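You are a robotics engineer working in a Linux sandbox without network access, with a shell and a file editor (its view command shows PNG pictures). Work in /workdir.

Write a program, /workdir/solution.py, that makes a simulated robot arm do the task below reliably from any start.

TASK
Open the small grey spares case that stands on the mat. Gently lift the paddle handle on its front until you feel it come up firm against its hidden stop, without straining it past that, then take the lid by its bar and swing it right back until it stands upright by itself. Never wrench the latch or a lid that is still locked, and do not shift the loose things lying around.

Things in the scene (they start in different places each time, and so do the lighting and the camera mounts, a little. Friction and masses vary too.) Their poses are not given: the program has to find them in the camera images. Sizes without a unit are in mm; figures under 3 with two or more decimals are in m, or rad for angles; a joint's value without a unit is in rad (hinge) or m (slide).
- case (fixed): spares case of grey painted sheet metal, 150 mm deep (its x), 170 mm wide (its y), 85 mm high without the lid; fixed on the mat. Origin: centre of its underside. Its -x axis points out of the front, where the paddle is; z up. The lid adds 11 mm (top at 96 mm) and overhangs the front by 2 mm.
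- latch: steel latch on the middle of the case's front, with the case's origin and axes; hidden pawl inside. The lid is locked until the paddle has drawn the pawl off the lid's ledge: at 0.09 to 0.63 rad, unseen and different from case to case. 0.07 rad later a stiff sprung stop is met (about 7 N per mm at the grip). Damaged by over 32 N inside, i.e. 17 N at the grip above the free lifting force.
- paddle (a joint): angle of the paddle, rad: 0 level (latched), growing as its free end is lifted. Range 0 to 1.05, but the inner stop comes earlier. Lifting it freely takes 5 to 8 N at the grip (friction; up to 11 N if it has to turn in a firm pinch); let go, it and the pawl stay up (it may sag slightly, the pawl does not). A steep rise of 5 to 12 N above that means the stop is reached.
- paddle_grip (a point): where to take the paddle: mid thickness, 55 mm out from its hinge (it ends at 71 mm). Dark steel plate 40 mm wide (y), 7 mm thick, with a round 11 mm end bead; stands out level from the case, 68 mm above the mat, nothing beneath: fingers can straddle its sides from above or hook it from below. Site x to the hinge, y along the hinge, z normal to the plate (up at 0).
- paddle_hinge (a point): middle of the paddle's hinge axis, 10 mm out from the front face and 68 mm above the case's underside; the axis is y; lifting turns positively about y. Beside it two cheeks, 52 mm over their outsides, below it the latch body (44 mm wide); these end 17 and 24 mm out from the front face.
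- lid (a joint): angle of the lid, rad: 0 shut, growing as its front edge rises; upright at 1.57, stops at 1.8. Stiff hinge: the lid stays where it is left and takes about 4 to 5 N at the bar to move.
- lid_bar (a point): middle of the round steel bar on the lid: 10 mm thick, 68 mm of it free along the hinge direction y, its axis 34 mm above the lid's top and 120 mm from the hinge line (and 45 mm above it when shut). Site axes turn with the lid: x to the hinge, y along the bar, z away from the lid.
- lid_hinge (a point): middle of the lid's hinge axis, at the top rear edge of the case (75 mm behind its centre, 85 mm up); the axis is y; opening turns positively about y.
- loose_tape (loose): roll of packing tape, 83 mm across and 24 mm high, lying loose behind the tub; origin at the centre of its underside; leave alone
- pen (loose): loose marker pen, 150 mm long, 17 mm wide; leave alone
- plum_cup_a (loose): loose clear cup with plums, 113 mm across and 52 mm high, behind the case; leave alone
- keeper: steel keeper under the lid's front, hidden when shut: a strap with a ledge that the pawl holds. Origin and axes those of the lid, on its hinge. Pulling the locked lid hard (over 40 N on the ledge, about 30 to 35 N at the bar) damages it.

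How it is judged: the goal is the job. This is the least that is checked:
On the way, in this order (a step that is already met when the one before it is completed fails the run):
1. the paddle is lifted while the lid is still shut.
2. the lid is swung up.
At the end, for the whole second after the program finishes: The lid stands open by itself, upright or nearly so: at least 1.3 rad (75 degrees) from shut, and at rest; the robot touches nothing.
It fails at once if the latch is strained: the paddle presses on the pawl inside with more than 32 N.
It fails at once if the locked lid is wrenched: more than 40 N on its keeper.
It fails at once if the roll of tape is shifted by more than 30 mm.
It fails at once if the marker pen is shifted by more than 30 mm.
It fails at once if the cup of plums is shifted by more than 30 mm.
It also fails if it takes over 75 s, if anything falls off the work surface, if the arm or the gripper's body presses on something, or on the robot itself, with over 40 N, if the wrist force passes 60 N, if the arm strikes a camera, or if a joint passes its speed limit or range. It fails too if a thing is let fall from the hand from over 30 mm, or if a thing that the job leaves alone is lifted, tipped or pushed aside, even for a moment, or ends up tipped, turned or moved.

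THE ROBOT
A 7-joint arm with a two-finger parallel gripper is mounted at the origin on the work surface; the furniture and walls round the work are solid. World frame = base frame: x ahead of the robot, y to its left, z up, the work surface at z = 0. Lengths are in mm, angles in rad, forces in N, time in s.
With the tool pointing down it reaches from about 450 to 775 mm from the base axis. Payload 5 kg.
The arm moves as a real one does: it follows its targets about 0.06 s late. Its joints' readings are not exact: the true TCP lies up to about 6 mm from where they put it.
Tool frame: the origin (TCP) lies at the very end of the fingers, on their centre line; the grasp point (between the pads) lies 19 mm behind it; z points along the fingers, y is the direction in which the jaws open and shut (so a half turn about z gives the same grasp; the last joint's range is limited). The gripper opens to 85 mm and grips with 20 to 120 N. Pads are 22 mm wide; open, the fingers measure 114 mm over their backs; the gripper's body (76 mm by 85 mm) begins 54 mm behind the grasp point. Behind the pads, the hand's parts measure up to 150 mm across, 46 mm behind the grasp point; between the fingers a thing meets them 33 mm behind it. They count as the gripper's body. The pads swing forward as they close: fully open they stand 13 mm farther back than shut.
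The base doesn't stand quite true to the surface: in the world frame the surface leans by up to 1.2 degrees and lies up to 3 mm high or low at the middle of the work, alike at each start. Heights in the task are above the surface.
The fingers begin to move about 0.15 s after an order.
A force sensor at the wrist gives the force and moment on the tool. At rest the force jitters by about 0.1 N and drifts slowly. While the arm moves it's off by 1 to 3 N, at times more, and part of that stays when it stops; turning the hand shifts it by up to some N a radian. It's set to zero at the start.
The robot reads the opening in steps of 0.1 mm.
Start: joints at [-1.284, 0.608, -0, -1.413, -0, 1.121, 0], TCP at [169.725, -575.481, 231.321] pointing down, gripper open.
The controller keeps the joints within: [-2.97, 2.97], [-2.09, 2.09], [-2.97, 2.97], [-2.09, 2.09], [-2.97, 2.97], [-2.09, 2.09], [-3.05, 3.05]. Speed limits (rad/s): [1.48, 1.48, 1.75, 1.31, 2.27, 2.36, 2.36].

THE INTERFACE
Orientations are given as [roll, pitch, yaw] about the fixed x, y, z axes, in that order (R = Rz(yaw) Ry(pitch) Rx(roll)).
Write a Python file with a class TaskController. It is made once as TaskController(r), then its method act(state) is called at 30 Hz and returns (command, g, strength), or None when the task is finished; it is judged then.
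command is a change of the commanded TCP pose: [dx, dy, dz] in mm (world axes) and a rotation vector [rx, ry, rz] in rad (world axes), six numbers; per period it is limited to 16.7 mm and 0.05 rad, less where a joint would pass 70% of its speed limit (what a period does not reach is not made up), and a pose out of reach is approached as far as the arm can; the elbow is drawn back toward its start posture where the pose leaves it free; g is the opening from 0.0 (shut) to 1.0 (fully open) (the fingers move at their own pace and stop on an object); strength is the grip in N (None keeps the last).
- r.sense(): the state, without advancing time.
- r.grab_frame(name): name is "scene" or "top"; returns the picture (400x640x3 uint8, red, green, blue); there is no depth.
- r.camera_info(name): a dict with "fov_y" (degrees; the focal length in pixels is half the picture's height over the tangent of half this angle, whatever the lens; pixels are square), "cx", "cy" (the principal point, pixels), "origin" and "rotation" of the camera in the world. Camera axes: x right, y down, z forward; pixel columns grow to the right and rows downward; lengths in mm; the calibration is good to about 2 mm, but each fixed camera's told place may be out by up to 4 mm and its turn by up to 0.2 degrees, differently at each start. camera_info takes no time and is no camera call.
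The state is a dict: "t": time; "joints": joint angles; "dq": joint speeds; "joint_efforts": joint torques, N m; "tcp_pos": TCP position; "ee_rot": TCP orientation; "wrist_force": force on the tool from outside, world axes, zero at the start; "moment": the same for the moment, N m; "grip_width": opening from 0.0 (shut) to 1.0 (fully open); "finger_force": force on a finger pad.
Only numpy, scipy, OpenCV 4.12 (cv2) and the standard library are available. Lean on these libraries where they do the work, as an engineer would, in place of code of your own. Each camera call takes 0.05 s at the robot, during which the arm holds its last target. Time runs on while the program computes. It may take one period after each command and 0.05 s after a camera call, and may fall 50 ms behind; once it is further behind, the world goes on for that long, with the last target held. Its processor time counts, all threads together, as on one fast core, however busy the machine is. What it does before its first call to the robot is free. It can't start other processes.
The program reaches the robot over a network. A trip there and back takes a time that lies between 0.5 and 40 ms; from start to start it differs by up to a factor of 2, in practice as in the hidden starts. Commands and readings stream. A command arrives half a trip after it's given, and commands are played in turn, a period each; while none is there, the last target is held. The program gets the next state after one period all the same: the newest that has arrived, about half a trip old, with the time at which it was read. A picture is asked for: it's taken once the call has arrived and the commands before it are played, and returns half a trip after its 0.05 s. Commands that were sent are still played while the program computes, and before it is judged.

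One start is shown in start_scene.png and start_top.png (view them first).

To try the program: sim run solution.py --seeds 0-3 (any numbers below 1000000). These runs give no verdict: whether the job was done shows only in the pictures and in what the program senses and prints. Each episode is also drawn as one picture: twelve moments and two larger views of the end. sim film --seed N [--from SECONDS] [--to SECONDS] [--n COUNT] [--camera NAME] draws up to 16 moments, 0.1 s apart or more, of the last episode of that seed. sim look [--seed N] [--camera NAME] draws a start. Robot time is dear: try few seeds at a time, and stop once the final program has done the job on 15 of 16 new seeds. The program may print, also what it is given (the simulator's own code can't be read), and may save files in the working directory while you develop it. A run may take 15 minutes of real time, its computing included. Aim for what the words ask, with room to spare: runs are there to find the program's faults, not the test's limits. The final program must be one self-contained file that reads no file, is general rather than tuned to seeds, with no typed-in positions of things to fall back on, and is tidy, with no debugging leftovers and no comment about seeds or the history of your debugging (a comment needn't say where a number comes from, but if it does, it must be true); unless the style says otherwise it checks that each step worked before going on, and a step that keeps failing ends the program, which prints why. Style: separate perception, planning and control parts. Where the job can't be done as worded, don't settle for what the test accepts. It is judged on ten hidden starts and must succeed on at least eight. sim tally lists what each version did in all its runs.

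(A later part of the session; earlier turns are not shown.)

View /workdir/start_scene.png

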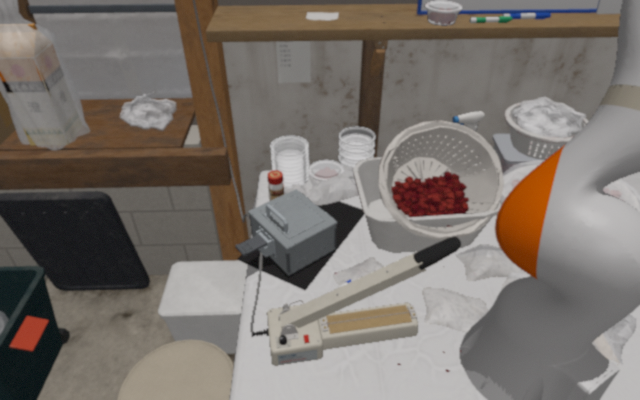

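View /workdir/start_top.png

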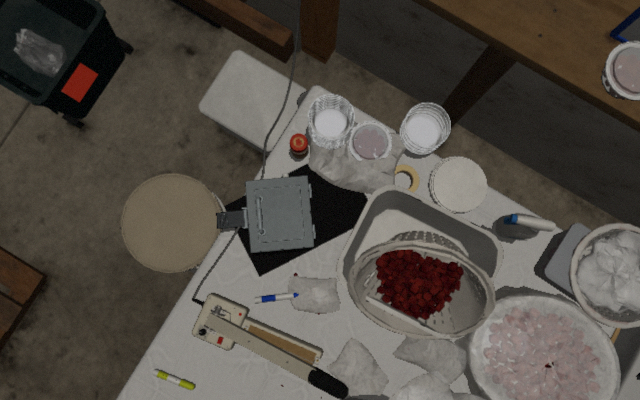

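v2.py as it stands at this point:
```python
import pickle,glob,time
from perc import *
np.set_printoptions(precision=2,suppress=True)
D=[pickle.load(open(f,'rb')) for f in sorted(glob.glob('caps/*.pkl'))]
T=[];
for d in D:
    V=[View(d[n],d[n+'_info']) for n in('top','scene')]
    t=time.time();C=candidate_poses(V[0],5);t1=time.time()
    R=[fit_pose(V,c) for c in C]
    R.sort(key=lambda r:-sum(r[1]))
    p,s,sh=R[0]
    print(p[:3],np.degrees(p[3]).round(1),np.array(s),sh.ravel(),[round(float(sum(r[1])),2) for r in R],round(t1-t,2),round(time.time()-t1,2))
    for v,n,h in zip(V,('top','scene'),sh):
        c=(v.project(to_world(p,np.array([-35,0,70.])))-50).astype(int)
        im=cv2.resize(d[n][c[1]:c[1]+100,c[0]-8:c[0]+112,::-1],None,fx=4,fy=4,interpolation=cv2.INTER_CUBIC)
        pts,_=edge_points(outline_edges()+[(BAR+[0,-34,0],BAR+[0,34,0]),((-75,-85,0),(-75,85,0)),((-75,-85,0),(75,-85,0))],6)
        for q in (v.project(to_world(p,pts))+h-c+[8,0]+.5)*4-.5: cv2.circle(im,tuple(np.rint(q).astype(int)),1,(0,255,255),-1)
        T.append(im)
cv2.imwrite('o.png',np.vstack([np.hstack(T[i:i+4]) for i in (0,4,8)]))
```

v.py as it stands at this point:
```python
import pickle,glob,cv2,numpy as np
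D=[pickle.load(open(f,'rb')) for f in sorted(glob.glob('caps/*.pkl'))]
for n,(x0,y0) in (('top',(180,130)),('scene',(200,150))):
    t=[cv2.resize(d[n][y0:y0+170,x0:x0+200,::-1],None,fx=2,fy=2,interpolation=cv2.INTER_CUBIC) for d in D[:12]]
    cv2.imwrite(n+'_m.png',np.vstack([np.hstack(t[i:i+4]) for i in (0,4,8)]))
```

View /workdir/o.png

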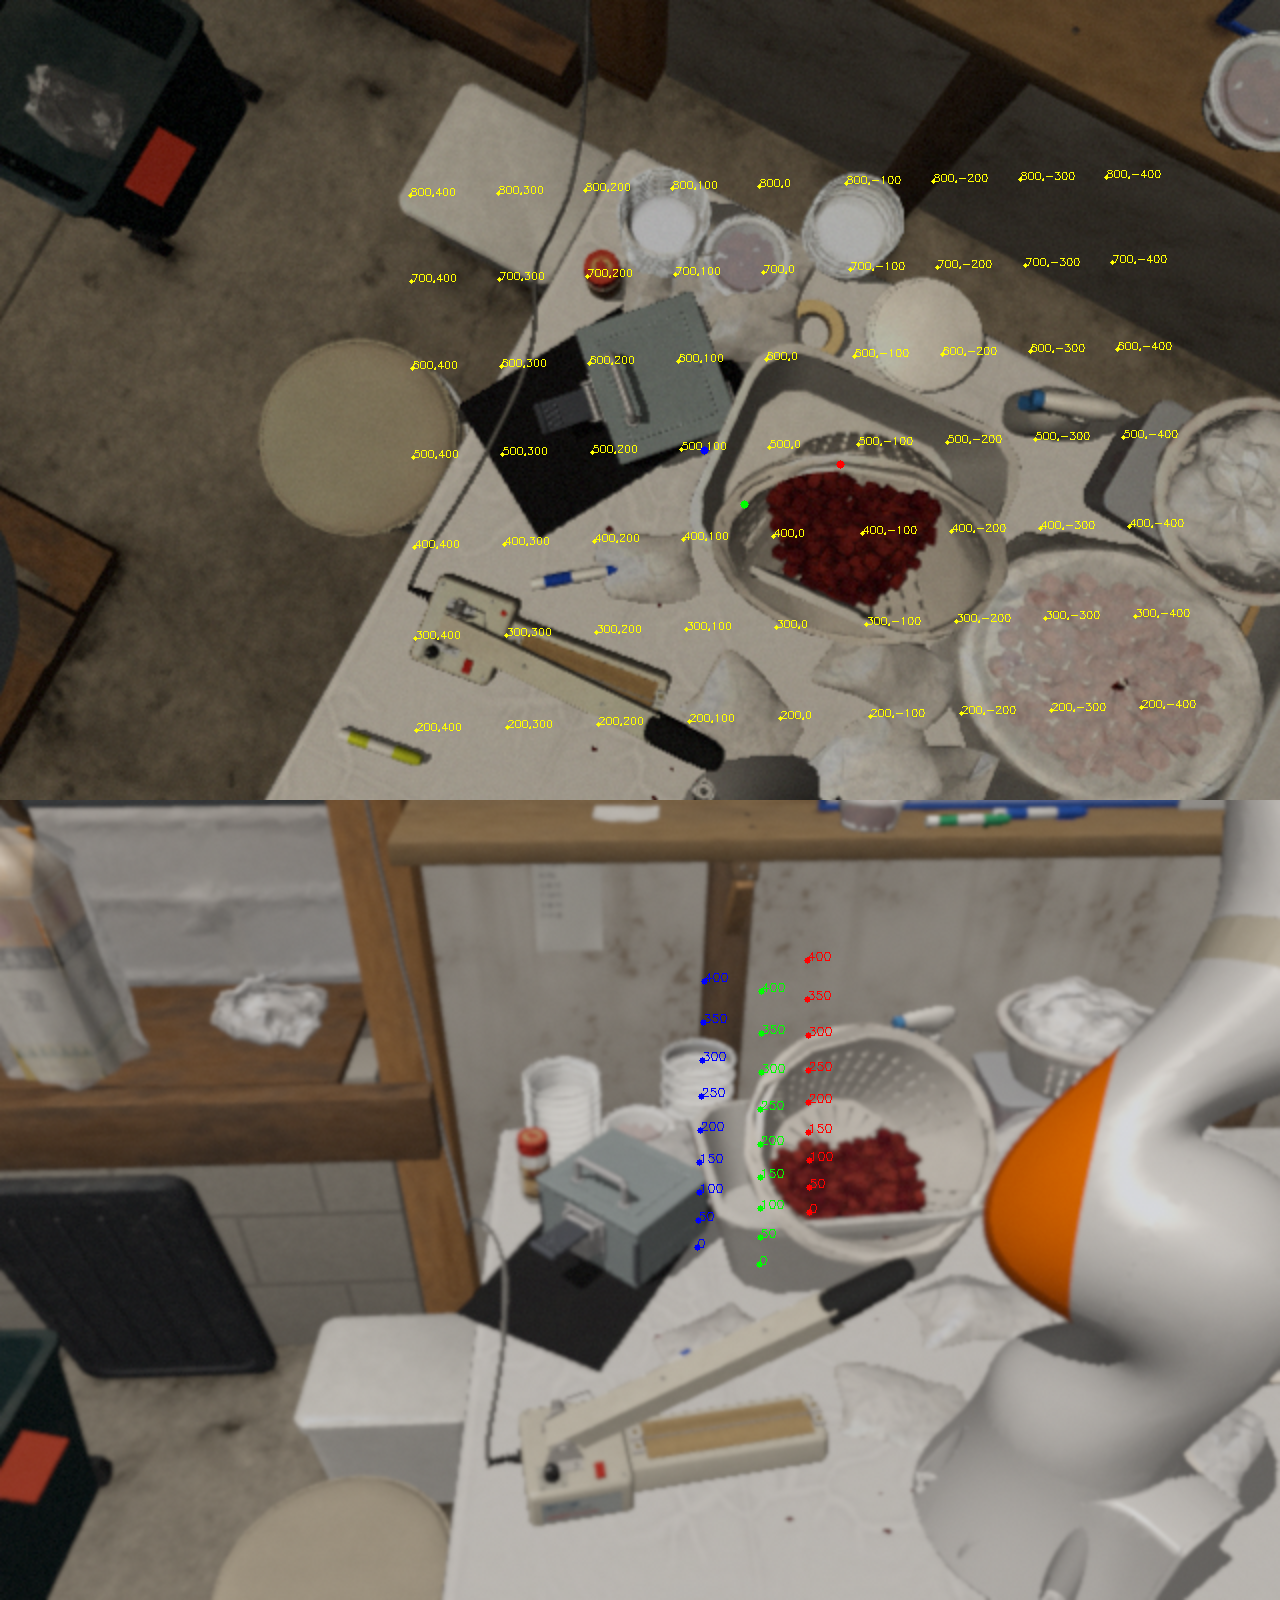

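```bash
cd /workdir; cat > solution.py <<'E'
"""Open the spares case: lift the paddle to its stop by feel, then swing the lid upright.

Perception fits the case's outline in both cameras; light touches then tie that pose to
the arm's own coordinates. Planning turns the pose into grasps and arcs. Control follows
them under force feedback. Units: mm, rad, N, s.
"""
from collections import deque

import cv2
import numpy as np
from scipy.ndimage import maximum_filter
from scipy.optimize import least_squares
from scipy.spatial.transform import Rotation, Slerp

# The case, in its own frame.
LID_FRONT, LID_BACK, LID_HALF_WIDTH, LID_TOP = -78.0, 76.0, 87.0, 96.0
LATCH_HALF_WIDTH = 28.0
PADDLE_HINGE = np.array([-85.0, 0.0, 68.0])
PADDLE_GRIP, PADDLE_LENGTH, PADDLE_WIDTH = 55.0, 71.0, 40.0
LID_HINGE = np.array([75.0, 0.0, 85.0])
BAR = LID_HINGE + [-120.0, 0.0, 45.0]
BAR_THICKNESS = 10.0

# The robot.
DT = 1 / 30
REACH = (400.0, 825.0)
MAX_OPENING, PAD_WIDTH = 85.0, 22.0
X, Y, Z = np.eye(3)


class StepFailed(Exception):
    """A step did not do what it should."""


def turn(axis, angle):
    return Rotation.from_rotvec(axis * angle)


def to_world(pose, points):
    """Case coordinates to world coordinates, for a pose (x, y, z, yaw)."""
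    return turn(Z, pose[3]).apply(points) + pose[:3]


# ---------------------------------------------------------------- perception

class View:
    """One calibrated picture."""

    def __init__(self, image, info):
        self.origin = np.asarray(info["origin"], float)
        self.rot = Rotation.from_euler("xyz", info["rotation"]).as_matrix()
        self.focal = image.shape[0] / 2 / np.tan(np.radians(info["fov_y"]) / 2)
        self.centre = np.array([info["cx"], info["cy"]])
        self.size = np.array(image.shape[1::-1])
        # The square root gives edges in dark and bright areas a similar contrast.
        self.image = np.sqrt(cv2.GaussianBlur(image.astype(np.float32), (0, 0), 0.6))

    def project(self, points):
        c = (points - self.origin) @ self.rot
        return self.focal * c[..., :2] / c[..., 2:] + self.centre

    def on_plane(self, pixels, z):
        rays = np.c_[(pixels - self.centre) / self.focal, np.ones(len(pixels))] @ self.rot.T
        return self.origin + rays * ((z - self.origin[2]) / rays[:, 2:])

    def sample(self, pixels):
        p = pixels.astype(np.float32)
        return cv2.remap(self.image, p[..., 0], p[..., 1], cv2.INTER_CUBIC,
                         borderMode=cv2.BORDER_REPLICATE)


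def outline(spacing):
    """Points and tangents along the rims of the lid and the paddle."""
    f, b, w, z = LID_FRONT, LID_BACK, LID_HALF_WIDTH, LID_TOP
    tip, root = PADDLE_HINGE[0] - PADDLE_LENGTH, PADDLE_HINGE[0] - 12
    pw, pz = PADDLE_WIDTH / 2, PADDLE_HINGE[2]
    edges = [((b, -w, z), (b, w, z)), ((tip, -pw, pz), (tip, pw, pz))]
    for s in (-1, 1):
        edges += [((f, s * w, z), (b, s * w, z)),
                  ((f, s * LATCH_HALF_WIDTH, z), (f, s * w, z)),
                  ((tip, s * pw, pz), (root, s * pw, pz))]
    points, tangents = [], []
    for start, end in np.array(edges):
        length = np.linalg.norm(end - start)
        tangent = (end - start) / length
        for s in np.linspace(4, length - 4, int(length / spacing)):
            points.append(start + s * tangent)
            tangents.append(tangent)
    return np.array(points), np.array(tangents)


def saturate(contrast):
    return contrast / (contrast + 0.25)


def candidate_poses(top, count=6, cell=3.0):
    """Best matches of the outline in the overhead picture, over all places and yaws."""
    corners = top.on_plane(np.array([[0, 0], [0, 1], [1, 0], [1, 1]]) * top.size, LID_TOP)
    low = np.maximum(corners.min(0)[:2], -REACH[1])
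    high = np.minimum(corners.max(0)[:2], REACH[1])
    x, y = np.meshgrid(np.arange(low[0], high[0], cell), np.arange(low[1], high[1], cell))
    plan = top.sample(top.project(np.dstack([x, y, np.full_like(x, LID_TOP)])))
    gx, gy = (cv2.Sobel(plan, cv2.CV_32F, dx, 1 - dx, scale=0.125) for dx in (1, 0))
    xx, xy, yy = (gx * gx).mean(2), (gx * gy).mean(2), (gy * gy).mean(2)
    points, tangents = outline(10.0)
    pad = int(np.linalg.norm(points[:, :2], axis=1).max() / cell) + 2
    best, best_yaw = np.zeros(x.shape, np.float32), np.zeros(x.shape, np.float32)
    for angle in np.radians(np.arange(0, 180, 3.0)):
        c, s = np.float32(np.cos(angle)), np.float32(np.sin(angle))
        along = np.sqrt(np.abs(c * c * xx + 2 * c * s * xy + s * s * yy))
        across = np.sqrt(np.abs(s * s * xx - 2 * c * s * xy + c * c * yy))
        edge_maps = [np.pad(cv2.blur(saturate(np.maximum(d, 0)), (3, 3)), pad)
                     for d in (along - across, across - along)]
        for yaw in (angle, angle - np.pi):
            cells = np.rint(turn(Z, yaw).apply(points) / cell).astype(int) + pad
            score = np.zeros_like(best)
            for (i, j, _), t in zip(cells, tangents):
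                score += edge_maps[int(abs(t[0]) > 0.5)][j:j + x.shape[0], i:i + x.shape[1]]
            best_yaw[score > best] = yaw
            np.maximum(best, score, out=best)
    radius = np.hypot(x, y)
    best[(radius < REACH[0]) | (radius > REACH[1])] = 0
    peaks = np.flatnonzero((best == maximum_filter(best, 7)) & (best > 0))
    peaks = peaks[np.argsort(-best.flat[peaks])[:count]]
    return [np.array([x.flat[k], y.flat[k], 0.0, best_yaw.flat[k]]) for k in peaks]


def match_edges(view, pose, shift, model, span):
    """For each model point: the picture edge within span pixels, its normal and strength."""
    points, tangents = model
    pixels = view.project(to_world(pose, points))
    t = view.project(to_world(pose, points + tangents)) - pixels
    t /= np.linalg.norm(t, axis=1, keepdims=True)
    normals = t[:, ::-1] * [1, -1]
    steps = np.arange(-span - 0.5, span + 0.51, 0.25)
    line = (pixels + shift)[:, None] + steps[:, None] * normals[:, None]
    profile = sum(view.sample(line + k * t[:, None]) for k in (-1, 0, 1)) / 3
    contrast = np.sqrt(((profile[:, 4:] - profile[:, :-4]) ** 2).mean(2))
    steps = steps[2:-2]
    k = np.argmax(contrast * np.exp(-0.25 * (steps / span) ** 2), axis=1)
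    strength = saturate(contrast[np.arange(len(k)), k]) * (np.abs(steps[k]) < span - 0.1)
    return pixels + shift + steps[k, None] * normals, normals, strength


def fit_pose(views, pose):
    """Refine a pose on the edges in all views; returns it and its edge support (0 to 1).

    Each view may shift by a few pixels, which takes up the error of its calibration.
    """
    model = outline(6.0)

    def errors(p, matches):
        world = to_world(p[:4], model[0])
        return np.concatenate([((view.project(world) + shift - edge) * normal).sum(1)
                               for view, shift, (edge, normal, _)
                               in zip(views, p[4:].reshape(-1, 2), matches)])

    p = np.r_[pose, np.zeros(2 * len(views))]
    for span in (6.0, 4.0, 3.0, 2.0, 1.5):
        matches = [match_edges(view, p[:4], shift, model, span)
                   for view, shift in zip(views, p[4:].reshape(-1, 2))]
        strength = np.concatenate([m[2] for m in matches])
        p = least_squares(lambda q: np.r_[errors(q, matches) * strength, 0.6 * q[4:], 0.15 * q[2]],
                          p, loss="soft_l1", x_scale="jac", max_nfev=10).x
    return p[:4], np.mean(strength * (np.abs(errors(p, matches)) < 0.9))


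def locate_case(robot):
    """The case's pose (x, y, z, yaw) as the cameras see it."""
    for _ in range(3):
        views = [View(robot.grab_frame(name), robot.camera_info(name)) for name in ("top", "scene")]
        fits = [fit_pose(views, pose) for pose in candidate_poses(views[0])]
        pose, support = max(fits, key=lambda fit: fit[1], default=(None, 0.0))
        if support > 0.5:
            return pose
    raise StepFailed("the case was not found in the pictures")


# ------------------------------------------------------------------ planning

TRANSIT_HEIGHT, TRANSIT_RADIUS = 420.0, 550.0
HOVER_HEIGHT = BAR[2] + 35.0
PADDLE_DEPTH, BAR_DEPTH = 21.0, 18.0    # how far the TCP goes past what it grips
PADDLE_MAX_ANGLE = 0.85
LID_GOAL = 1.6
HAND_TILT = 0.4                         # share of the lid's turn that the hand follows


class CasePlan:
    """Places, directions and hand orientations that follow from the case's pose."""

    def __init__(self, pose):
        self.pose = np.array(pose)
        self.back, self.side = turn(Z, pose[3]).apply([X, Y])
        self.paddle_hand = self._hand_down(pose[3])
        self.bar_hand = self._hand_down(pose[3] + np.pi / 2)

    def _hand_down(self, yaw):
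        """Of the two equivalent hand yaws, the one that turns the last joint least."""
        bearing = np.arctan2(self.pose[1], self.pose[0])
        yaw = bearing + (yaw - bearing + np.pi / 2) % np.pi - np.pi / 2
        return Rotation.from_euler("xyz", [np.pi, 0.0, yaw])

    def at(self, x, y, z):
        return to_world(self.pose, np.array([x, y, z]))

    def correct(self, direction, expected, felt):
        """Move the case along a direction so that a touch lies where it was felt."""
        self.pose[:3] += direction * np.dot(felt - expected, direction)

    def _arc(self, hinge, arm, angle):
        """A point swung about a hinge, with its tangent and radial directions."""
        spoke = turn(Z, self.pose[3]).apply(turn(Y, angle).apply(arm))
        radial = spoke / np.linalg.norm(spoke)
        return self.at(*hinge) + spoke, np.cross(self.side, radial), radial

    def paddle_arc(self, angle):
        """TCP position, hand orientation, tangent and radial while the paddle is held."""
        grip, tangent, radial = self._arc(PADDLE_HINGE, -PADDLE_GRIP * X, angle)
        return grip - PADDLE_DEPTH * Z, self.paddle_hand, tangent, radial

    def lid_arc(self, angle):
        """TCP position, hand orientation, tangent and radial while the bar is held."""
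        bar, tangent, radial = self._arc(LID_HINGE, BAR - LID_HINGE, angle)
        hand = turn(self.side, HAND_TILT * angle) * self.bar_hand
        return bar + BAR_DEPTH * hand.apply(Z), hand, tangent, radial


def ease(u):
    return u * u * (3 - 2 * u)


def transit_path(start, goal):
    """Position over u in [0, 1]: round the base, above the clutter."""
    a, b = np.arctan2(start[1], start[0]), np.arctan2(goal[1], goal[0])

    def path(u):
        bearing = a + (b - a) * u
        return np.array([TRANSIT_RADIUS * np.cos(bearing), TRANSIT_RADIUS * np.sin(bearing),
                         TRANSIT_HEIGHT])
    return path


# ------------------------------------------------------------------- control

class Arm:
    """Motion primitives, as generators that yield one command per period."""

    GRIP_FORCE = 20.0
    BUMP_FORCE = 20.0
    TOUCH_FORCE = 4.0

    def __init__(self, state):
        self.forces = deque(maxlen=6)
        self.zero = np.zeros(3)
        self.update(state)
        self.target, self.target_rot = self.pos, self.rot
        self.opening = MAX_OPENING

    def update(self, state):
        self.pos = np.array(state["tcp_pos"], float)
        self.rot = Rotation.from_euler("xyz", state["ee_rot"])
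        self.width = state["grip_width"] * MAX_OPENING
        self.forces.append(np.array(state["wrist_force"], float))

    @property
    def force(self):
        return self.forces[-1] - self.zero

    def command(self, pos, rot):
        delta = np.r_[pos - self.target, (rot * self.target_rot.inv()).as_rotvec()]
        self.target, self.target_rot = pos, rot
        return delta, self.opening / MAX_OPENING, self.GRIP_FORCE

    def wait(self, seconds):
        for _ in range(round(seconds / DT)):
            yield self.command(self.target, self.target_rot)

    def tare(self):
        """Come to rest, free of contact, and take the force reading as zero."""
        yield from self.wait(0.4)
        self.zero = np.mean(self.forces, axis=0)

    def follow(self, path, rot, seconds):
        """Move through free space along path(u), turning the hand to rot."""
        slerp = Slerp([0, 1], Rotation.concatenate([self.target_rot, rot]))
        steps = int(np.ceil(seconds / DT))
        for i in range(1, steps + 1):
            u = ease(i / steps)
            yield self.command(path(u), slerp(u))
            if np.linalg.norm(self.force) > self.BUMP_FORCE:
                yield from self.back_off(path(ease(max(i - 6, 0) / steps)))
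                raise StepFailed("the hand bumped into something")

    def back_off(self, pos):
        for p in np.linspace(self.target, pos, 7)[1:]:
            yield self.command(p, self.target_rot)

    def move(self, pos, rot=None, speed=150.0):
        start, rot = self.target, self.target_rot if rot is None else rot
        seconds = max(np.linalg.norm(pos - start) / speed,
                      (rot * self.target_rot.inv()).magnitude() / 0.85, 0.35)
        yield from self.follow(lambda u: start + u * (pos - start), rot, seconds)

    def arrive(self):
        """After fast moves, make up whatever the arm's speed limits cut off."""
        pos, rot = self.target, self.target_rot
        for _ in range(3):
            yield from self.wait(0.35)
            if np.linalg.norm(self.pos - pos) < 2.0 and (rot * self.rot.inv()).magnitude() < 0.02:
                return
            self.target, self.target_rot = self.pos, self.rot
            yield from self.move(pos, rot)
        raise StepFailed("the arm cannot reach its pose")

    def touch(self, direction, distance, what, speed=8.0):
        """Creep until contact, back off, and return where the TCP met it."""
        yield from self.tare()
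        for _ in range(int(distance / speed / DT)):
            yield self.command(self.target + direction * speed * DT, self.target_rot)
            if -np.dot(self.force, direction) > self.TOUCH_FORCE:
                contact = self.pos
                yield from self.back_off(contact - 3.0 * direction)
                return contact
        raise StepFailed(f"{what} was not felt where it was seen")

    def set_opening(self, opening):
        """Order an opening and wait until the fingers stand still."""
        self.opening = opening
        yield from self.wait(0.3)
        for _ in range(20):
            before = self.width
            yield from self.wait(0.1)
            if abs(self.width - before) < 0.25:
                return

    def grip(self, thickness, what):
        yield from self.set_opening(thickness + 4.0)
        yield from self.set_opening(0.0)
        self.check_grip(thickness, what)

    def check_grip(self, thickness, what):
        if abs(self.width - thickness) > 4.0:
            raise StepFailed(f"{what} is not between the pads (opening {self.width:.1f} mm)")


class ArcFollower:
    """Moves a held part about its hinge and yields to forces across the path."""

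    GAIN, DEADBAND, MAX_SPEED = 0.4, 1.0, 8.0    # mm/s per N, N, mm/s

    def __init__(self, arm, arc):
        self.arm, self.arc = arm, arc
        self.offset = arm.target - arc(0.0)[0]
        self.tangent = arc(0.0)[2]

    @property
    def resistance(self):
        return -np.dot(self.arm.force, self.tangent)

    def step(self, angle):
        pos, rot, self.tangent, _ = self.arc(angle)
        across = self.arm.force + self.resistance * self.tangent
        size = np.linalg.norm(across)
        if size > self.DEADBAND:
            speed = min(self.GAIN * (size - self.DEADBAND), self.MAX_SPEED)
            self.offset = self.offset + across / size * speed * DT
        return self.arm.command(pos + self.offset, rot)


class TaskController:
    PADDLE_SPEED = 3.0
    STOP_RISE = 7.0

    def __init__(self, r):
        self.robot = r
        self.arm = Arm(r.sense())
        self.plan = None
        self.steps = self.run()

    def act(self, state):
        self.arm.update(state)
        return next(self.steps, None)

    def run(self):
        try:
            self.plan = CasePlan(locate_case(self.robot))
            yield from self.approach()
            yield from self.feel_case()
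            yield from self.lift_paddle()
            yield from self.swing_lid()
        except StepFailed as reason:
            print(f"Stopped: {reason}.")

    def approach(self):
        arm, plan = self.arm, self.plan
        above = plan.at(0.0, 0.0, HOVER_HEIGHT)
        path = transit_path(arm.target, above)
        arm.opening = 0.0
        yield from arm.move(path(0.0), speed=200.0)
        yield from arm.follow(path, plan.paddle_hand, 3.4)
        yield from arm.move(above, speed=200.0)
        yield from arm.arrive()

    def feel_case(self):
        arm, plan = self.arm, self.plan
        x = BAR[0] + 40.0
        yield from arm.move(plan.at(x, 0.0, LID_TOP + 15.0))
        felt = yield from arm.touch(-Z, 32.0, "the lid")
        plan.correct(Z, plan.at(x, 0.0, LID_TOP), felt)

        x, z = BAR[0] + (BAR_THICKNESS + PAD_WIDTH) / 2, BAR[2] - 12.0
        yield from arm.move(plan.at(x + 15.0, 0.0, z))
        felt = yield from arm.touch(-plan.back, 32.0, "the bar")
        plan.correct(plan.back, plan.at(x, 0.0, z), felt)
        yield from arm.move(plan.at(x + 5.0, 0.0, HOVER_HEIGHT))

        grip = plan.paddle_arc(0.0)[0]
        arm.opening = PADDLE_WIDTH + 30.0
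        yield from arm.move(plan.at(PADDLE_HINGE[0] - PADDLE_GRIP, 0.0, HOVER_HEIGHT))
        yield from arm.move(grip, speed=100.0)
        felt = yield from arm.touch(plan.side, 30.0, "the paddle")
        plan.correct(plan.side, grip + plan.side * (arm.width - PADDLE_WIDTH) / 2, felt)

    def lift_paddle(self):
        arm, plan = self.arm, self.plan
        arm.opening = PADDLE_WIDTH + 20.0
        yield from arm.move(plan.paddle_arc(0.0)[0])
        yield from arm.tare()
        yield from arm.grip(PADDLE_WIDTH, "the paddle")
        follower = ArcFollower(arm, plan.paddle_arc)
        for _ in range(10):
            yield follower.step(0.0)
        history = []
        angle = 0.0
        while angle < PADDLE_MAX_ANGLE:
            angle += self.PADDLE_SPEED * DT / PADDLE_GRIP
            yield follower.step(angle)
            history.append(follower.resistance)
            free = np.median(history[-60:-25]) if len(history) > 60 else 11.0
            if follower.resistance > min(free + self.STOP_RISE, 19.0):
                break
        print("stop", angle, free, follower.resistance)
        for _ in range(8):
            angle -= 0.03 / 8
            yield follower.step(angle)
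        yield from arm.set_opening(PADDLE_WIDTH + 20.0)
        yield from arm.move(np.r_[arm.target[:2], plan.at(0, 0, HOVER_HEIGHT)[2]])

    def swing_lid(self):
        arm, plan = self.arm, self.plan
        arm.opening = 35.0
        yield from arm.move(plan.at(BAR[0], 0.0, HOVER_HEIGHT), plan.bar_hand)
        yield from arm.arrive()
        yield from arm.move(plan.lid_arc(0.0)[0], speed=80.0)
        yield from arm.tare()
        yield from arm.grip(BAR_THICKNESS, "the bar")
        follower = ArcFollower(arm, plan.lid_arc)
        for _ in range(10):
            yield follower.step(0.0)
        angle = 0.0
        while angle < LID_GOAL:
            rate = min(0.035 + 2.0 * max(angle - 0.05, 0), 0.3, 0.05 + 2.0 * (LID_GOAL - angle))
            angle += rate * DT
            yield follower.step(angle)
            if follower.resistance > 16.0:
                print("blocked", angle)
                break
        yield from arm.wait(0.3)
        yield from arm.set_opening(24.0)
        yield from arm.move(arm.target - 32.0 * arm.target_rot.apply(Z), speed=50.0)
        yield from arm.move(arm.target + 80.0 * Z)
        yield from arm.wait(0.3)
E
cat > devtail.py <<'E'

import pickle, time, os
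_Base = TaskController
class TaskController(_Base):
    def __init__(s, r):
        s.log=[]; super().__init__(r)
    def act(s, st):
        out=super().act(st)
        names=[]; g=s.steps
        while g is not None and g.gi_frame is not None:
            names.append(g.gi_frame.f_code.co_name); g=g.gi_yieldfrom
        s.log.append(dict(st=st,ph='/'.join(names[1:]),tgt=s.arm.target.copy(),zero=s.arm.zero.copy(),pose=None if s.plan is None else s.plan.pose.copy(),op=s.arm.opening))
        if out is None:
            P=[l['pose'] for l in s.log if l['pose'] is not None]
            if P: print('seen',P[0].round(2),'corr',(P[-1]-P[0])[:3].round(1))
            fr={n:(s.robot.grab_frame(n),s.robot.camera_info(n)) for n in ('top','scene')}
            os.makedirs('logs',exist_ok=True)
            fn='logs/%d.pkl'%int(time.time()*1000); print(fn)
            pickle.dump((s.log,fr),open(fn,'wb'))
        return out
E
cat > v2.py <<'E'
import pickle,glob,time
from solution import *
np.set_printoptions(precision=2,suppress=True)
D=[pickle.load(open(f,'rb')) for f in sorted(glob.glob('caps/*.pkl'))]
for d in D:
    V=[View(d[n],d[n+'_info']) for n in('top','scene')]
    t=time.time();C=candidate_poses(V[0]);t1=time.time()
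    R=[fit_pose(V,c) for c in C]
    print(R[0][0][:3],np.degrees(R[0][0][3]).round(1),np.array([r[1] for r in R]),round(t1-t,2),round(time.time()-t1,2))
E
cat > plot.py <<'E'
import pickle,sys,glob,cv2,numpy as np
from scipy.spatial.transform import Rotation as Ro
def panel(log,t0,t1,W=1800,H=420):
    im=np.full((H,W,3),255,np.uint8)
    L=[l for l in log if t0<=l['st']['t']<=t1 and l['pose'] is not None]
    t=np.array([l['st']['t'] for l in L]);R=Ro.from_euler('z',L[-1]['pose'][3])
    F=R.inv().apply([l['st']['wrist_force']-l['zero'] for l in L])
    X=lambda t:((t-t0)/(t1-t0)*W).astype(int);Yy=lambda f:(H/2-np.asarray(f)*H/50).astype(int)
    for f in range(-20,21,5):
        cv2.line(im,(0,int(Yy(f))),(W,int(Yy(f))),(220,220,220));cv2.putText(im,str(f),(0,int(Yy(f))),0,.4,(0,0,0))
    for s in range(int(t0),int(t1)+1): cv2.putText(im,str(s),(int(X(np.array(s))),H-3),0,.4,(0,0,0))
    k=0
    for i,l in enumerate(L):
        ph='/'.join(l['ph'].split('/')[:2])
        if i==0 or ph!=prev:
            cv2.line(im,(X(t)[i],0),(X(t)[i],H),(200,200,200));cv2.putText(im,ph.split('/')[-1],(X(t)[i],12+12*(k%3)),0,.4,(0,0,0));k+=1
        prev=ph
    for y,c in ((F[:,0],(0,0,255)),(F[:,1],(0,160,0)),(F[:,2],(255,0,0)),([l['st']['grip_width']*85/4 for l in L],(0,160,220)),([l['st']['finger_force']/2 for l in L],(200,0,200))):
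        cv2.polylines(im,[np.c_[X(t),Yy(y)].astype(np.int32)],False,c,1,cv2.LINE_AA)
    return im
fs=sorted(glob.glob('logs/*.pkl'))
if sys.argv[1]=='one':
    log=pickle.load(open(fs[int(sys.argv[2])],'rb'))[0];T=log[-1]['st']['t']
    cv2.imwrite('o.png',np.vstack([panel(log,T*i/3,T*(i+1)/3) for i in range(3)]))
else:
    ims=[]
    for f in fs[-int(sys.argv[2]):]:
        log=pickle.load(open(f,'rb'))[0];ims.append(panel(log,8,log[-1]['st']['t'],H=330))
    cv2.imwrite('o.png',np.vstack(ims))
E
python3 v2.py; cat solution.py devtail.py > dev.py; sim run dev.py --seeds 0 --film; python3 plot.py one -1
```

View /workdir/o.png

```text
[534.2  217.05  10.58] -66.3 [0.7  0.42 0.37 0.4  0.39 0.38] 0.26 0.11
[564.02 169.48   9.73] -79.9 [0.73 0.35 0.42 0.35 0.37 0.44] 0.25 0.11
[584.33 129.37  12.14] -72.8 [0.71 0.46 0.41 0.41 0.43 0.41] 0.27 0.11
[511.54 253.02  16.7 ] -63.7 [0.73 0.39 0.46 0.46 0.39 0.45] 0.26 0.11
[565.24 203.65   8.8 ] -79.5 [0.73 0.42 0.4  0.51 0.38 0.42] 0.25 0.1
[539.82 223.84  13.56] -63.0 [0.73 0.38 0.47 0.38 0.36 0.3 ] 0.23 0.1
[565.86 222.2    8.3 ] -63.2 [0.71 0.37 0.41 0.36 0.41 0.37] 0.25 0.1
[545.45 178.74  11.48] -75.6 [0.71 0.32 0.41 0.46 0.46 0.4 ] 0.27 0.11
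[538.15 209.84  11.71] -86.0 [0.72 0.35 0.43 0.45 0.36 0.39] 0.26 0.11
[536.41 224.56  10.11] -88.8 [0.74 0.4  0.39 0.33 0.41 0.37] 0.24 0.1
[584.54 147.08   6.02] -85.2 [0.73 0.38 0.37 0.42 0.38 0.36] 0.25 0.1
[531.15 250.81   4.82] -87.9 [0.73 0.46 0.36 0.46 0.44 0.41] 0.23 0.1
[498.81 247.43  13.25] -62.3 [0.78 0.4  0.44 0.44 0.42 0.46] 0.25 0.12
[579.15 157.98   7.86] -80.7 [0.73 0.41 0.37 0.35 0.45 0.39] 0.27 0.11
seed 0: ran (54.02 s, 0.45 s of it while the program computed)
  peaks (forces smoothed over 0.04 s; joint_speed as a share of its limit): {'wrist_N': 18.72, 'joint_speed': 0.44}
  printed:
    stop 0.8509090909090955 10.859365558008024 9.907814075191066
    seen [564.26 169.33   9.98  -1.39] corr [13.8 -2.3 -4.8]
    logs/1799225906430.pkl
seed 0 drawn, picture: /workdir/pics/film_15_0.png
1 run
```

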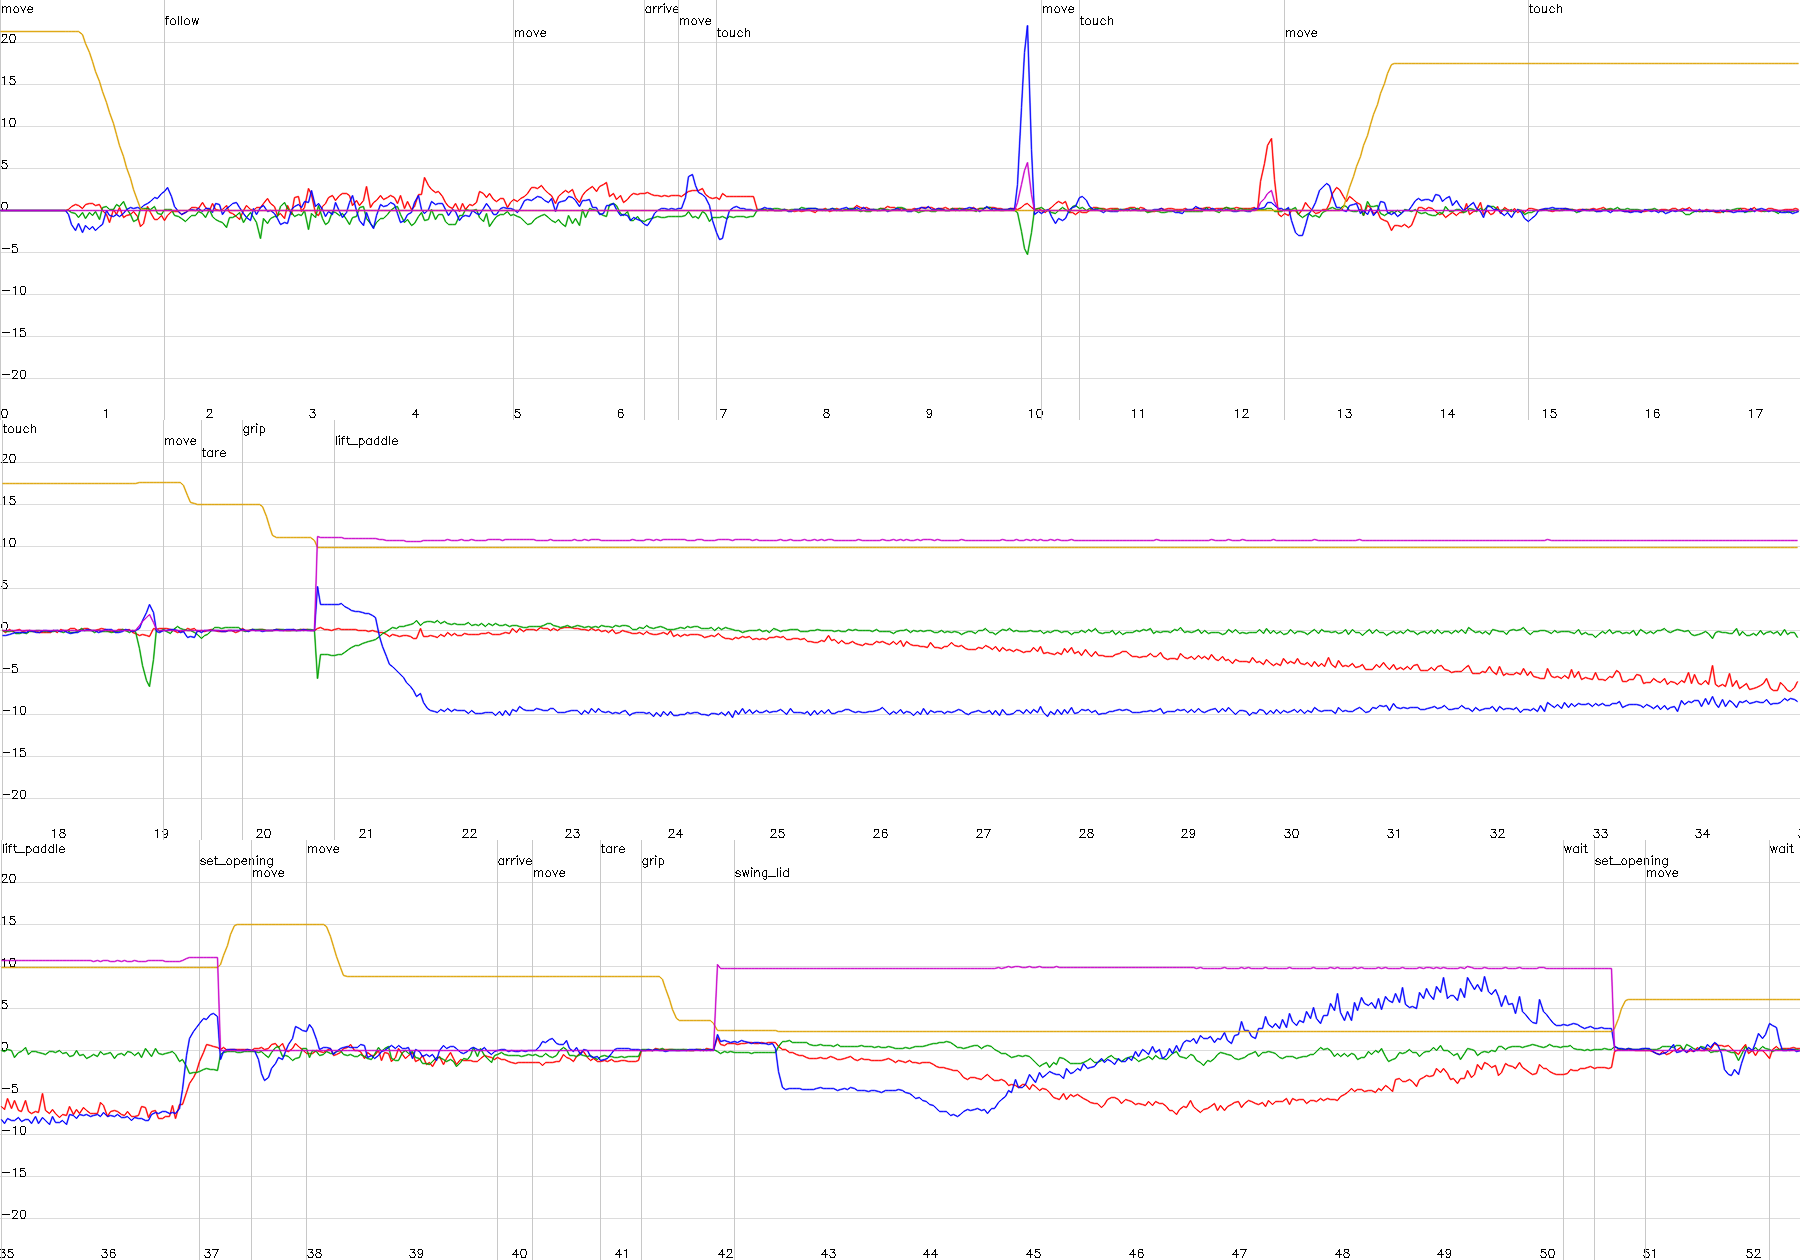

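View /workdir/pics/film_15_0.png

```bash
cd /workdir; sim film --seed 0 --from 20 --to 39 --n 6 --camera scene; cat > a.py <<'E'
import pickle,sys,glob,numpy as np
from scipy.spatial.transform import Rotation as Ro
np.set_printoptions(precision=2,suppress=True,linewidth=200)
log=pickle.load(open(sorted(glob.glob('logs/*.pkl'))[int(sys.argv[1])],'rb'))[0]
p=log[-1]['pose'];R=Ro.from_euler('z',p[3]).inv()
L=[l for l in log if float(sys.argv[2])<l['st']['t']<float(sys.argv[3])]
m0=L[0]['st']['moment']
for l in L[::int(sys.argv[4])]:
    s=l['st'];print(round(s['t'],2),R.apply(s['tcp_pos']-p[:3]),R.apply(l['tgt']-s['tcp_pos']),R.apply(s['wrist_force']-l['zero']),R.apply(s['moment']-m0)*1000,round(s['grip_width']*85,1),round(s['finger_force'],1))
E
python3 a.py -1 19.6 38 12
```

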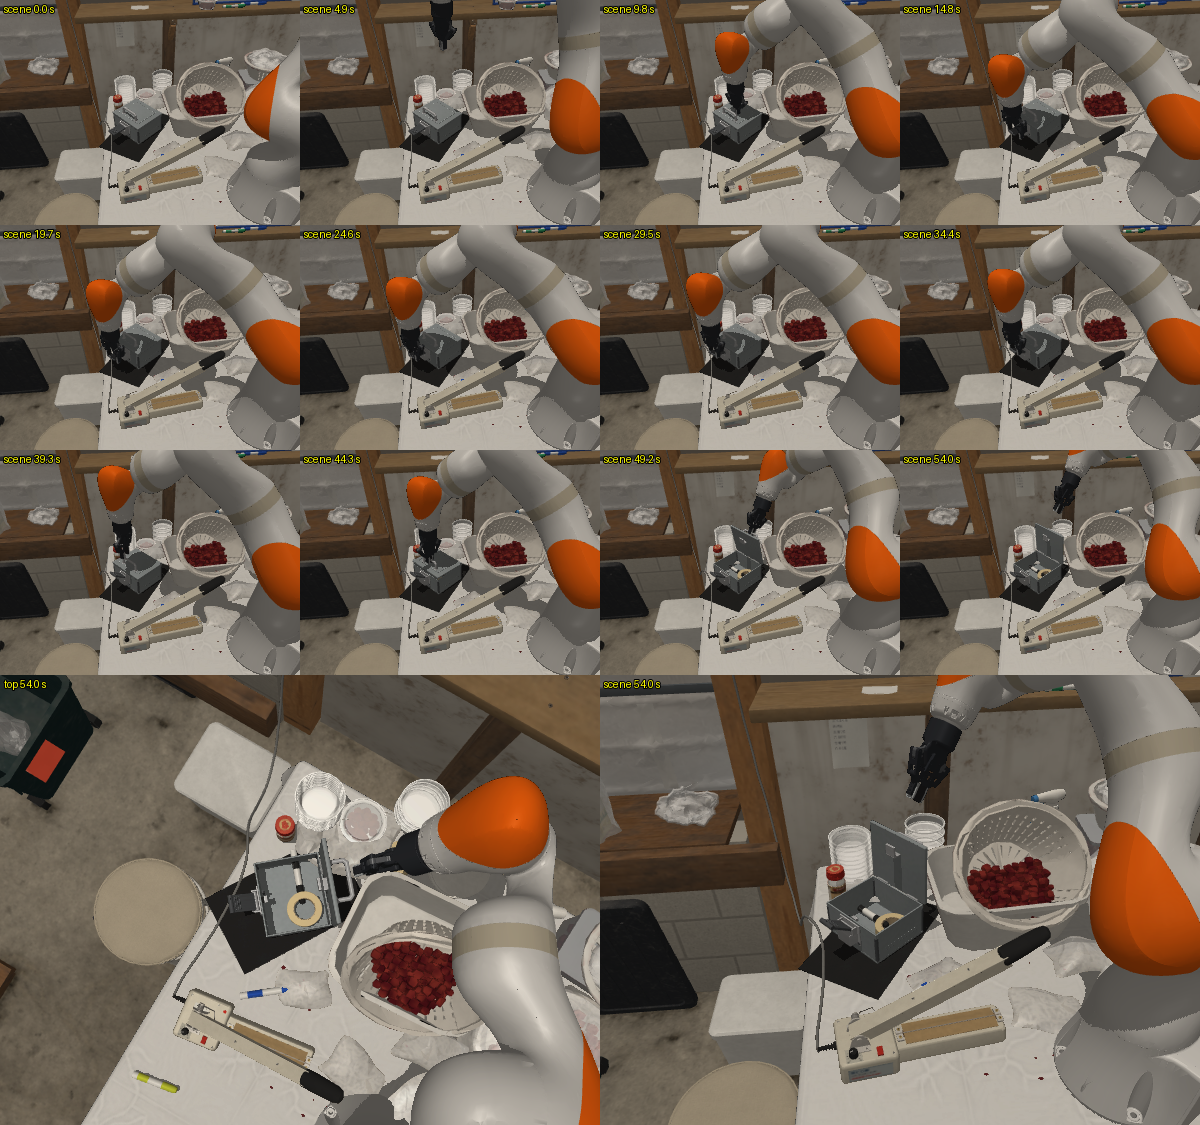

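```text
picture: /workdir/pics/part_0_0.png
19.63 [-140.01   -0.04   47.02] [ 0.01  0.04 -0.02] [-0.22  0.31 -0.07] [0. 0. 0.] 60.0 0.0
20.03 [-139.99   -0.02   47.  ] [-0.01  0.02  0.  ] [ 0.05  0.01 -0.  ] [ 5.19  0.86 -0.9 ] 60.0 0.0
20.43 [-140.     -0.02   47.  ] [-0.    0.02  0.  ] [ 0.05  0.04 -0.03] [ 0.43 -0.11 -6.45] 44.0 0.0
20.83 [-140.01   -0.2    47.02] [ 0.02  0.12 -0.02] [ 0.12 -2.95  3.18] [-598.75  -41.91  -57.21] 39.4 21.9
21.23 [-140.     -0.3    47.12] [0.   0.12 0.38] [-0.29 -0.38 -1.93] [-142.39   43.89   10.47] 39.4 21.5
21.63 [-139.96   -0.37   48.08] [-0.01  0.19  0.62] [-0.76  0.93 -8.65] [223.79 301.63  11.93] 39.4 21.2
22.03 [-139.89   -0.41   49.2 ] [-0.04  0.25  0.69] [-0.46  0.71 -9.55] [181.96 246.92 -56.14] 39.4 21.4
22.43 [-139.8    -0.42   50.39] [-0.05  0.25  0.71] [-0.32  0.67 -9.64] [206.23 196.77 -67.71] 39.3 21.5
22.83 [-139.67   -0.41   51.6 ] [-0.07  0.25  0.7 ] [ 0.17  0.76 -9.57] [202.98 106.97 -65.  ] 39.3 21.4
23.23 [-139.52   -0.4    52.78] [-0.05  0.26  0.7 ] [-0.03  0.4  -9.95] [192.6  194.21 -70.84] 39.3 21.4
23.63 [-139.37   -0.41   53.96] [-0.01  0.27  0.7 ] [ -0.34   0.4  -10.18] [170.91 259.6  -63.08] 39.3 21.4
24.03 [-139.2    -0.41   55.14] [0.02 0.28 0.71] [-0.11  0.03 -9.7 ] [137.71 189.81 -58.24] 39.3 21.5
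24.43 [-138.99   -0.41   56.32] [0.04 0.29 0.71] [-0.69  0.33 -9.99] [111.   374.94 -51.09] 39.3 21.4
24.83 [-138.77   -0.41   57.5 ] [0.06 0.29 0.7 ] [-1.14 -0.   -9.94] [ 93.68 390.82 -56.82] 39.3 21.4
25.23 [-138.52   -0.42   58.67] [0.09 0.29 0.7 ] [-1.    0.01 -9.85] [ 95.23 432.26 -59.87] 39.3 21.4
25.63 [-138.25   -0.42   59.83] [0.14 0.3  0.69] [-1.13 -0.16 -9.91] [103.4  427.29 -70.28] 39.3 21.4
26.03 [-137.94   -0.43   60.99] [0.15 0.3  0.69] [-1.4   0.04 -9.6 ] [ 73.81 486.21 -31.81] 39.3 21.4
26.43 [-137.61   -0.43   62.14] [0.18 0.3  0.69] [-1.82 -0.22 -9.69] [ 57.65 590.93 -61.24] 39.3 21.4
26.83 [-137.27   -0.43   63.29] [0.21 0.3  0.68] [-2.01 -0.33 -9.52] [ 81.27 539.5  -42.63] 39.3 21.4
27.23 [-136.89   -0.44   64.42] [0.24 0.3  0.68] [ -2.5   -0.21 -10.16] [ 64.08 689.68 -46.94] 39.3 21.4
27.63 [-136.5    -0.44   65.54] [0.27 0.3  0.68] [-2.02 -0.03 -9.12] [104.23 508.04 -32.34] 39.3 21.5
28.03 [-136.06   -0.44   66.66] [0.28 0.3  0.67] [-2.99 -0.09 -9.44] [ 33.77 770.2  -11.74] 39.3 21.4
28.43 [-135.62   -0.45   67.77] [0.32 0.3  0.66] [-2.53 -0.58 -9.63] [ 32.31 691.44 -43.65] 39.3 21.4
28.83 [-135.14   -0.46   68.87] [0.34 0.3  0.66] [-3.29 -0.23 -9.95] [ 47.96 871.03 -43.32] 39.3 21.4
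29.23 [-134.64   -0.46   69.95] [0.37 0.31 0.65] [-3.1  -0.05 -9.87] [ 53.11 849.69   4.36] 39.3 21.4
29.63 [-134.11   -0.46   71.02] [0.39 0.3  0.65] [-3.69 -0.44 -9.73] [ 21.03 932.55 -53.59] 39.3 21.4
30.03 [-133.57   -0.47   72.08] [0.43 0.3  0.64] [-3.98 -0.37 -9.82] [  36.54 1009.75  -40.36] 39.3 21.4
30.43 [-133.01   -0.47   73.13] [0.47 0.31 0.63] [-3.23 -0.15 -9.64] [ 81.92 888.02  14.32] 39.3 21.4
30.83 [-132.41   -0.47   74.16] [0.49 0.3  0.63] [-4.69  0.1  -9.71] [  43.25 1129.63   10.96] 39.3 21.4
31.23 [-131.79   -0.48   75.19] [0.5  0.3  0.61] [-4.68 -0.18 -9.2 ] [   6.23 1126.09  -35.85] 39.3 21.3
31.63 [-131.15   -0.48   76.2 ] [0.53 0.3  0.61] [-5.1  -0.37 -9.45] [  31.46 1206.36  -32.85] 39.3 21.3
32.03 [-130.5    -0.48   77.19] [0.56 0.3  0.6 ] [-4.9   0.05 -9.08] [  53.93 1176.38   20.57] 39.3 21.3
32.43 [-129.81   -0.48   78.16] [0.59 0.29 0.59] [-5.5  -0.21 -9.34] [  23.4  1316.14   12.67] 39.3 21.4
32.83 [-129.13   -0.48   79.14] [0.63 0.29 0.57] [-5.7  -0.39 -9.07] [  -0.91 1381.58   -0.59] 39.3 21.3
33.23 [-128.42   -0.49   80.09] [0.66 0.29 0.57] [-4.87 -0.15 -8.77] [  71.56 1176.83   45.93] 39.3 21.3
33.63 [-127.66   -0.49   81.01] [0.67 0.28 0.56] [-6.09 -0.02 -8.99] [  26.99 1452.84   33.57] 39.2 21.3
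34.03 [-126.89   -0.48   81.94] [0.69 0.28 0.54] [-6.39 -0.49 -8.34] [ -19.05 1485.6    34.07] 39.2 21.3
34.43 [-126.13   -0.5    82.83] [0.74 0.28 0.53] [-6.96 -0.64 -8.5 ] [  -8.49 1586.05  -24.37] 39.2 21.3
34.83 [-125.35   -0.49   83.71] [0.78 0.27 0.53] [-6.21 -0.63 -8.58] [ -22.51 1438.23  -37.46] 39.2 21.3
35.23 [-124.52   -0.49   84.59] [0.8  0.26 0.5 ] [-7.31 -0.12 -8.57] [  26.92 1687.74   43.55] 39.2 21.2
35.63 [-123.68   -0.49   85.42] [0.83 0.26 0.5 ] [-7.69 -0.37 -8.43] [   9.45 1758.41   26.37] 39.2 21.2
36.03 [-122.84   -0.49   86.27] [0.85 0.26 0.48] [-6.66 -0.58 -7.43] [ -51.83 1436.62  -26.45] 39.2 21.2
36.43 [-121.98   -0.51   87.08] [0.89 0.26 0.47] [-6.8   0.2  -8.37] [ 104.26 1567.19   57.41] 39.2 21.2
36.83 [-121.39   -0.47   87.66] [ 0.04  0.19 -0.31] [-5.06 -1.98 -0.65] [-319.13 1216.25  -52.99] 39.2 21.7
37.23 [-121.89   -0.39   87.02] [-0.    0.03 -0.  ] [-0.02 -0.23  0.02] [-5.35 -8.06 -3.08] 49.8 0.0
37.63 [-121.8    -0.68   92.28] [-0.09  0.32 19.41] [ 0.22 -0.92 -3.23] [-16.24  -6.41  -1.03] 60.0 0.0
```

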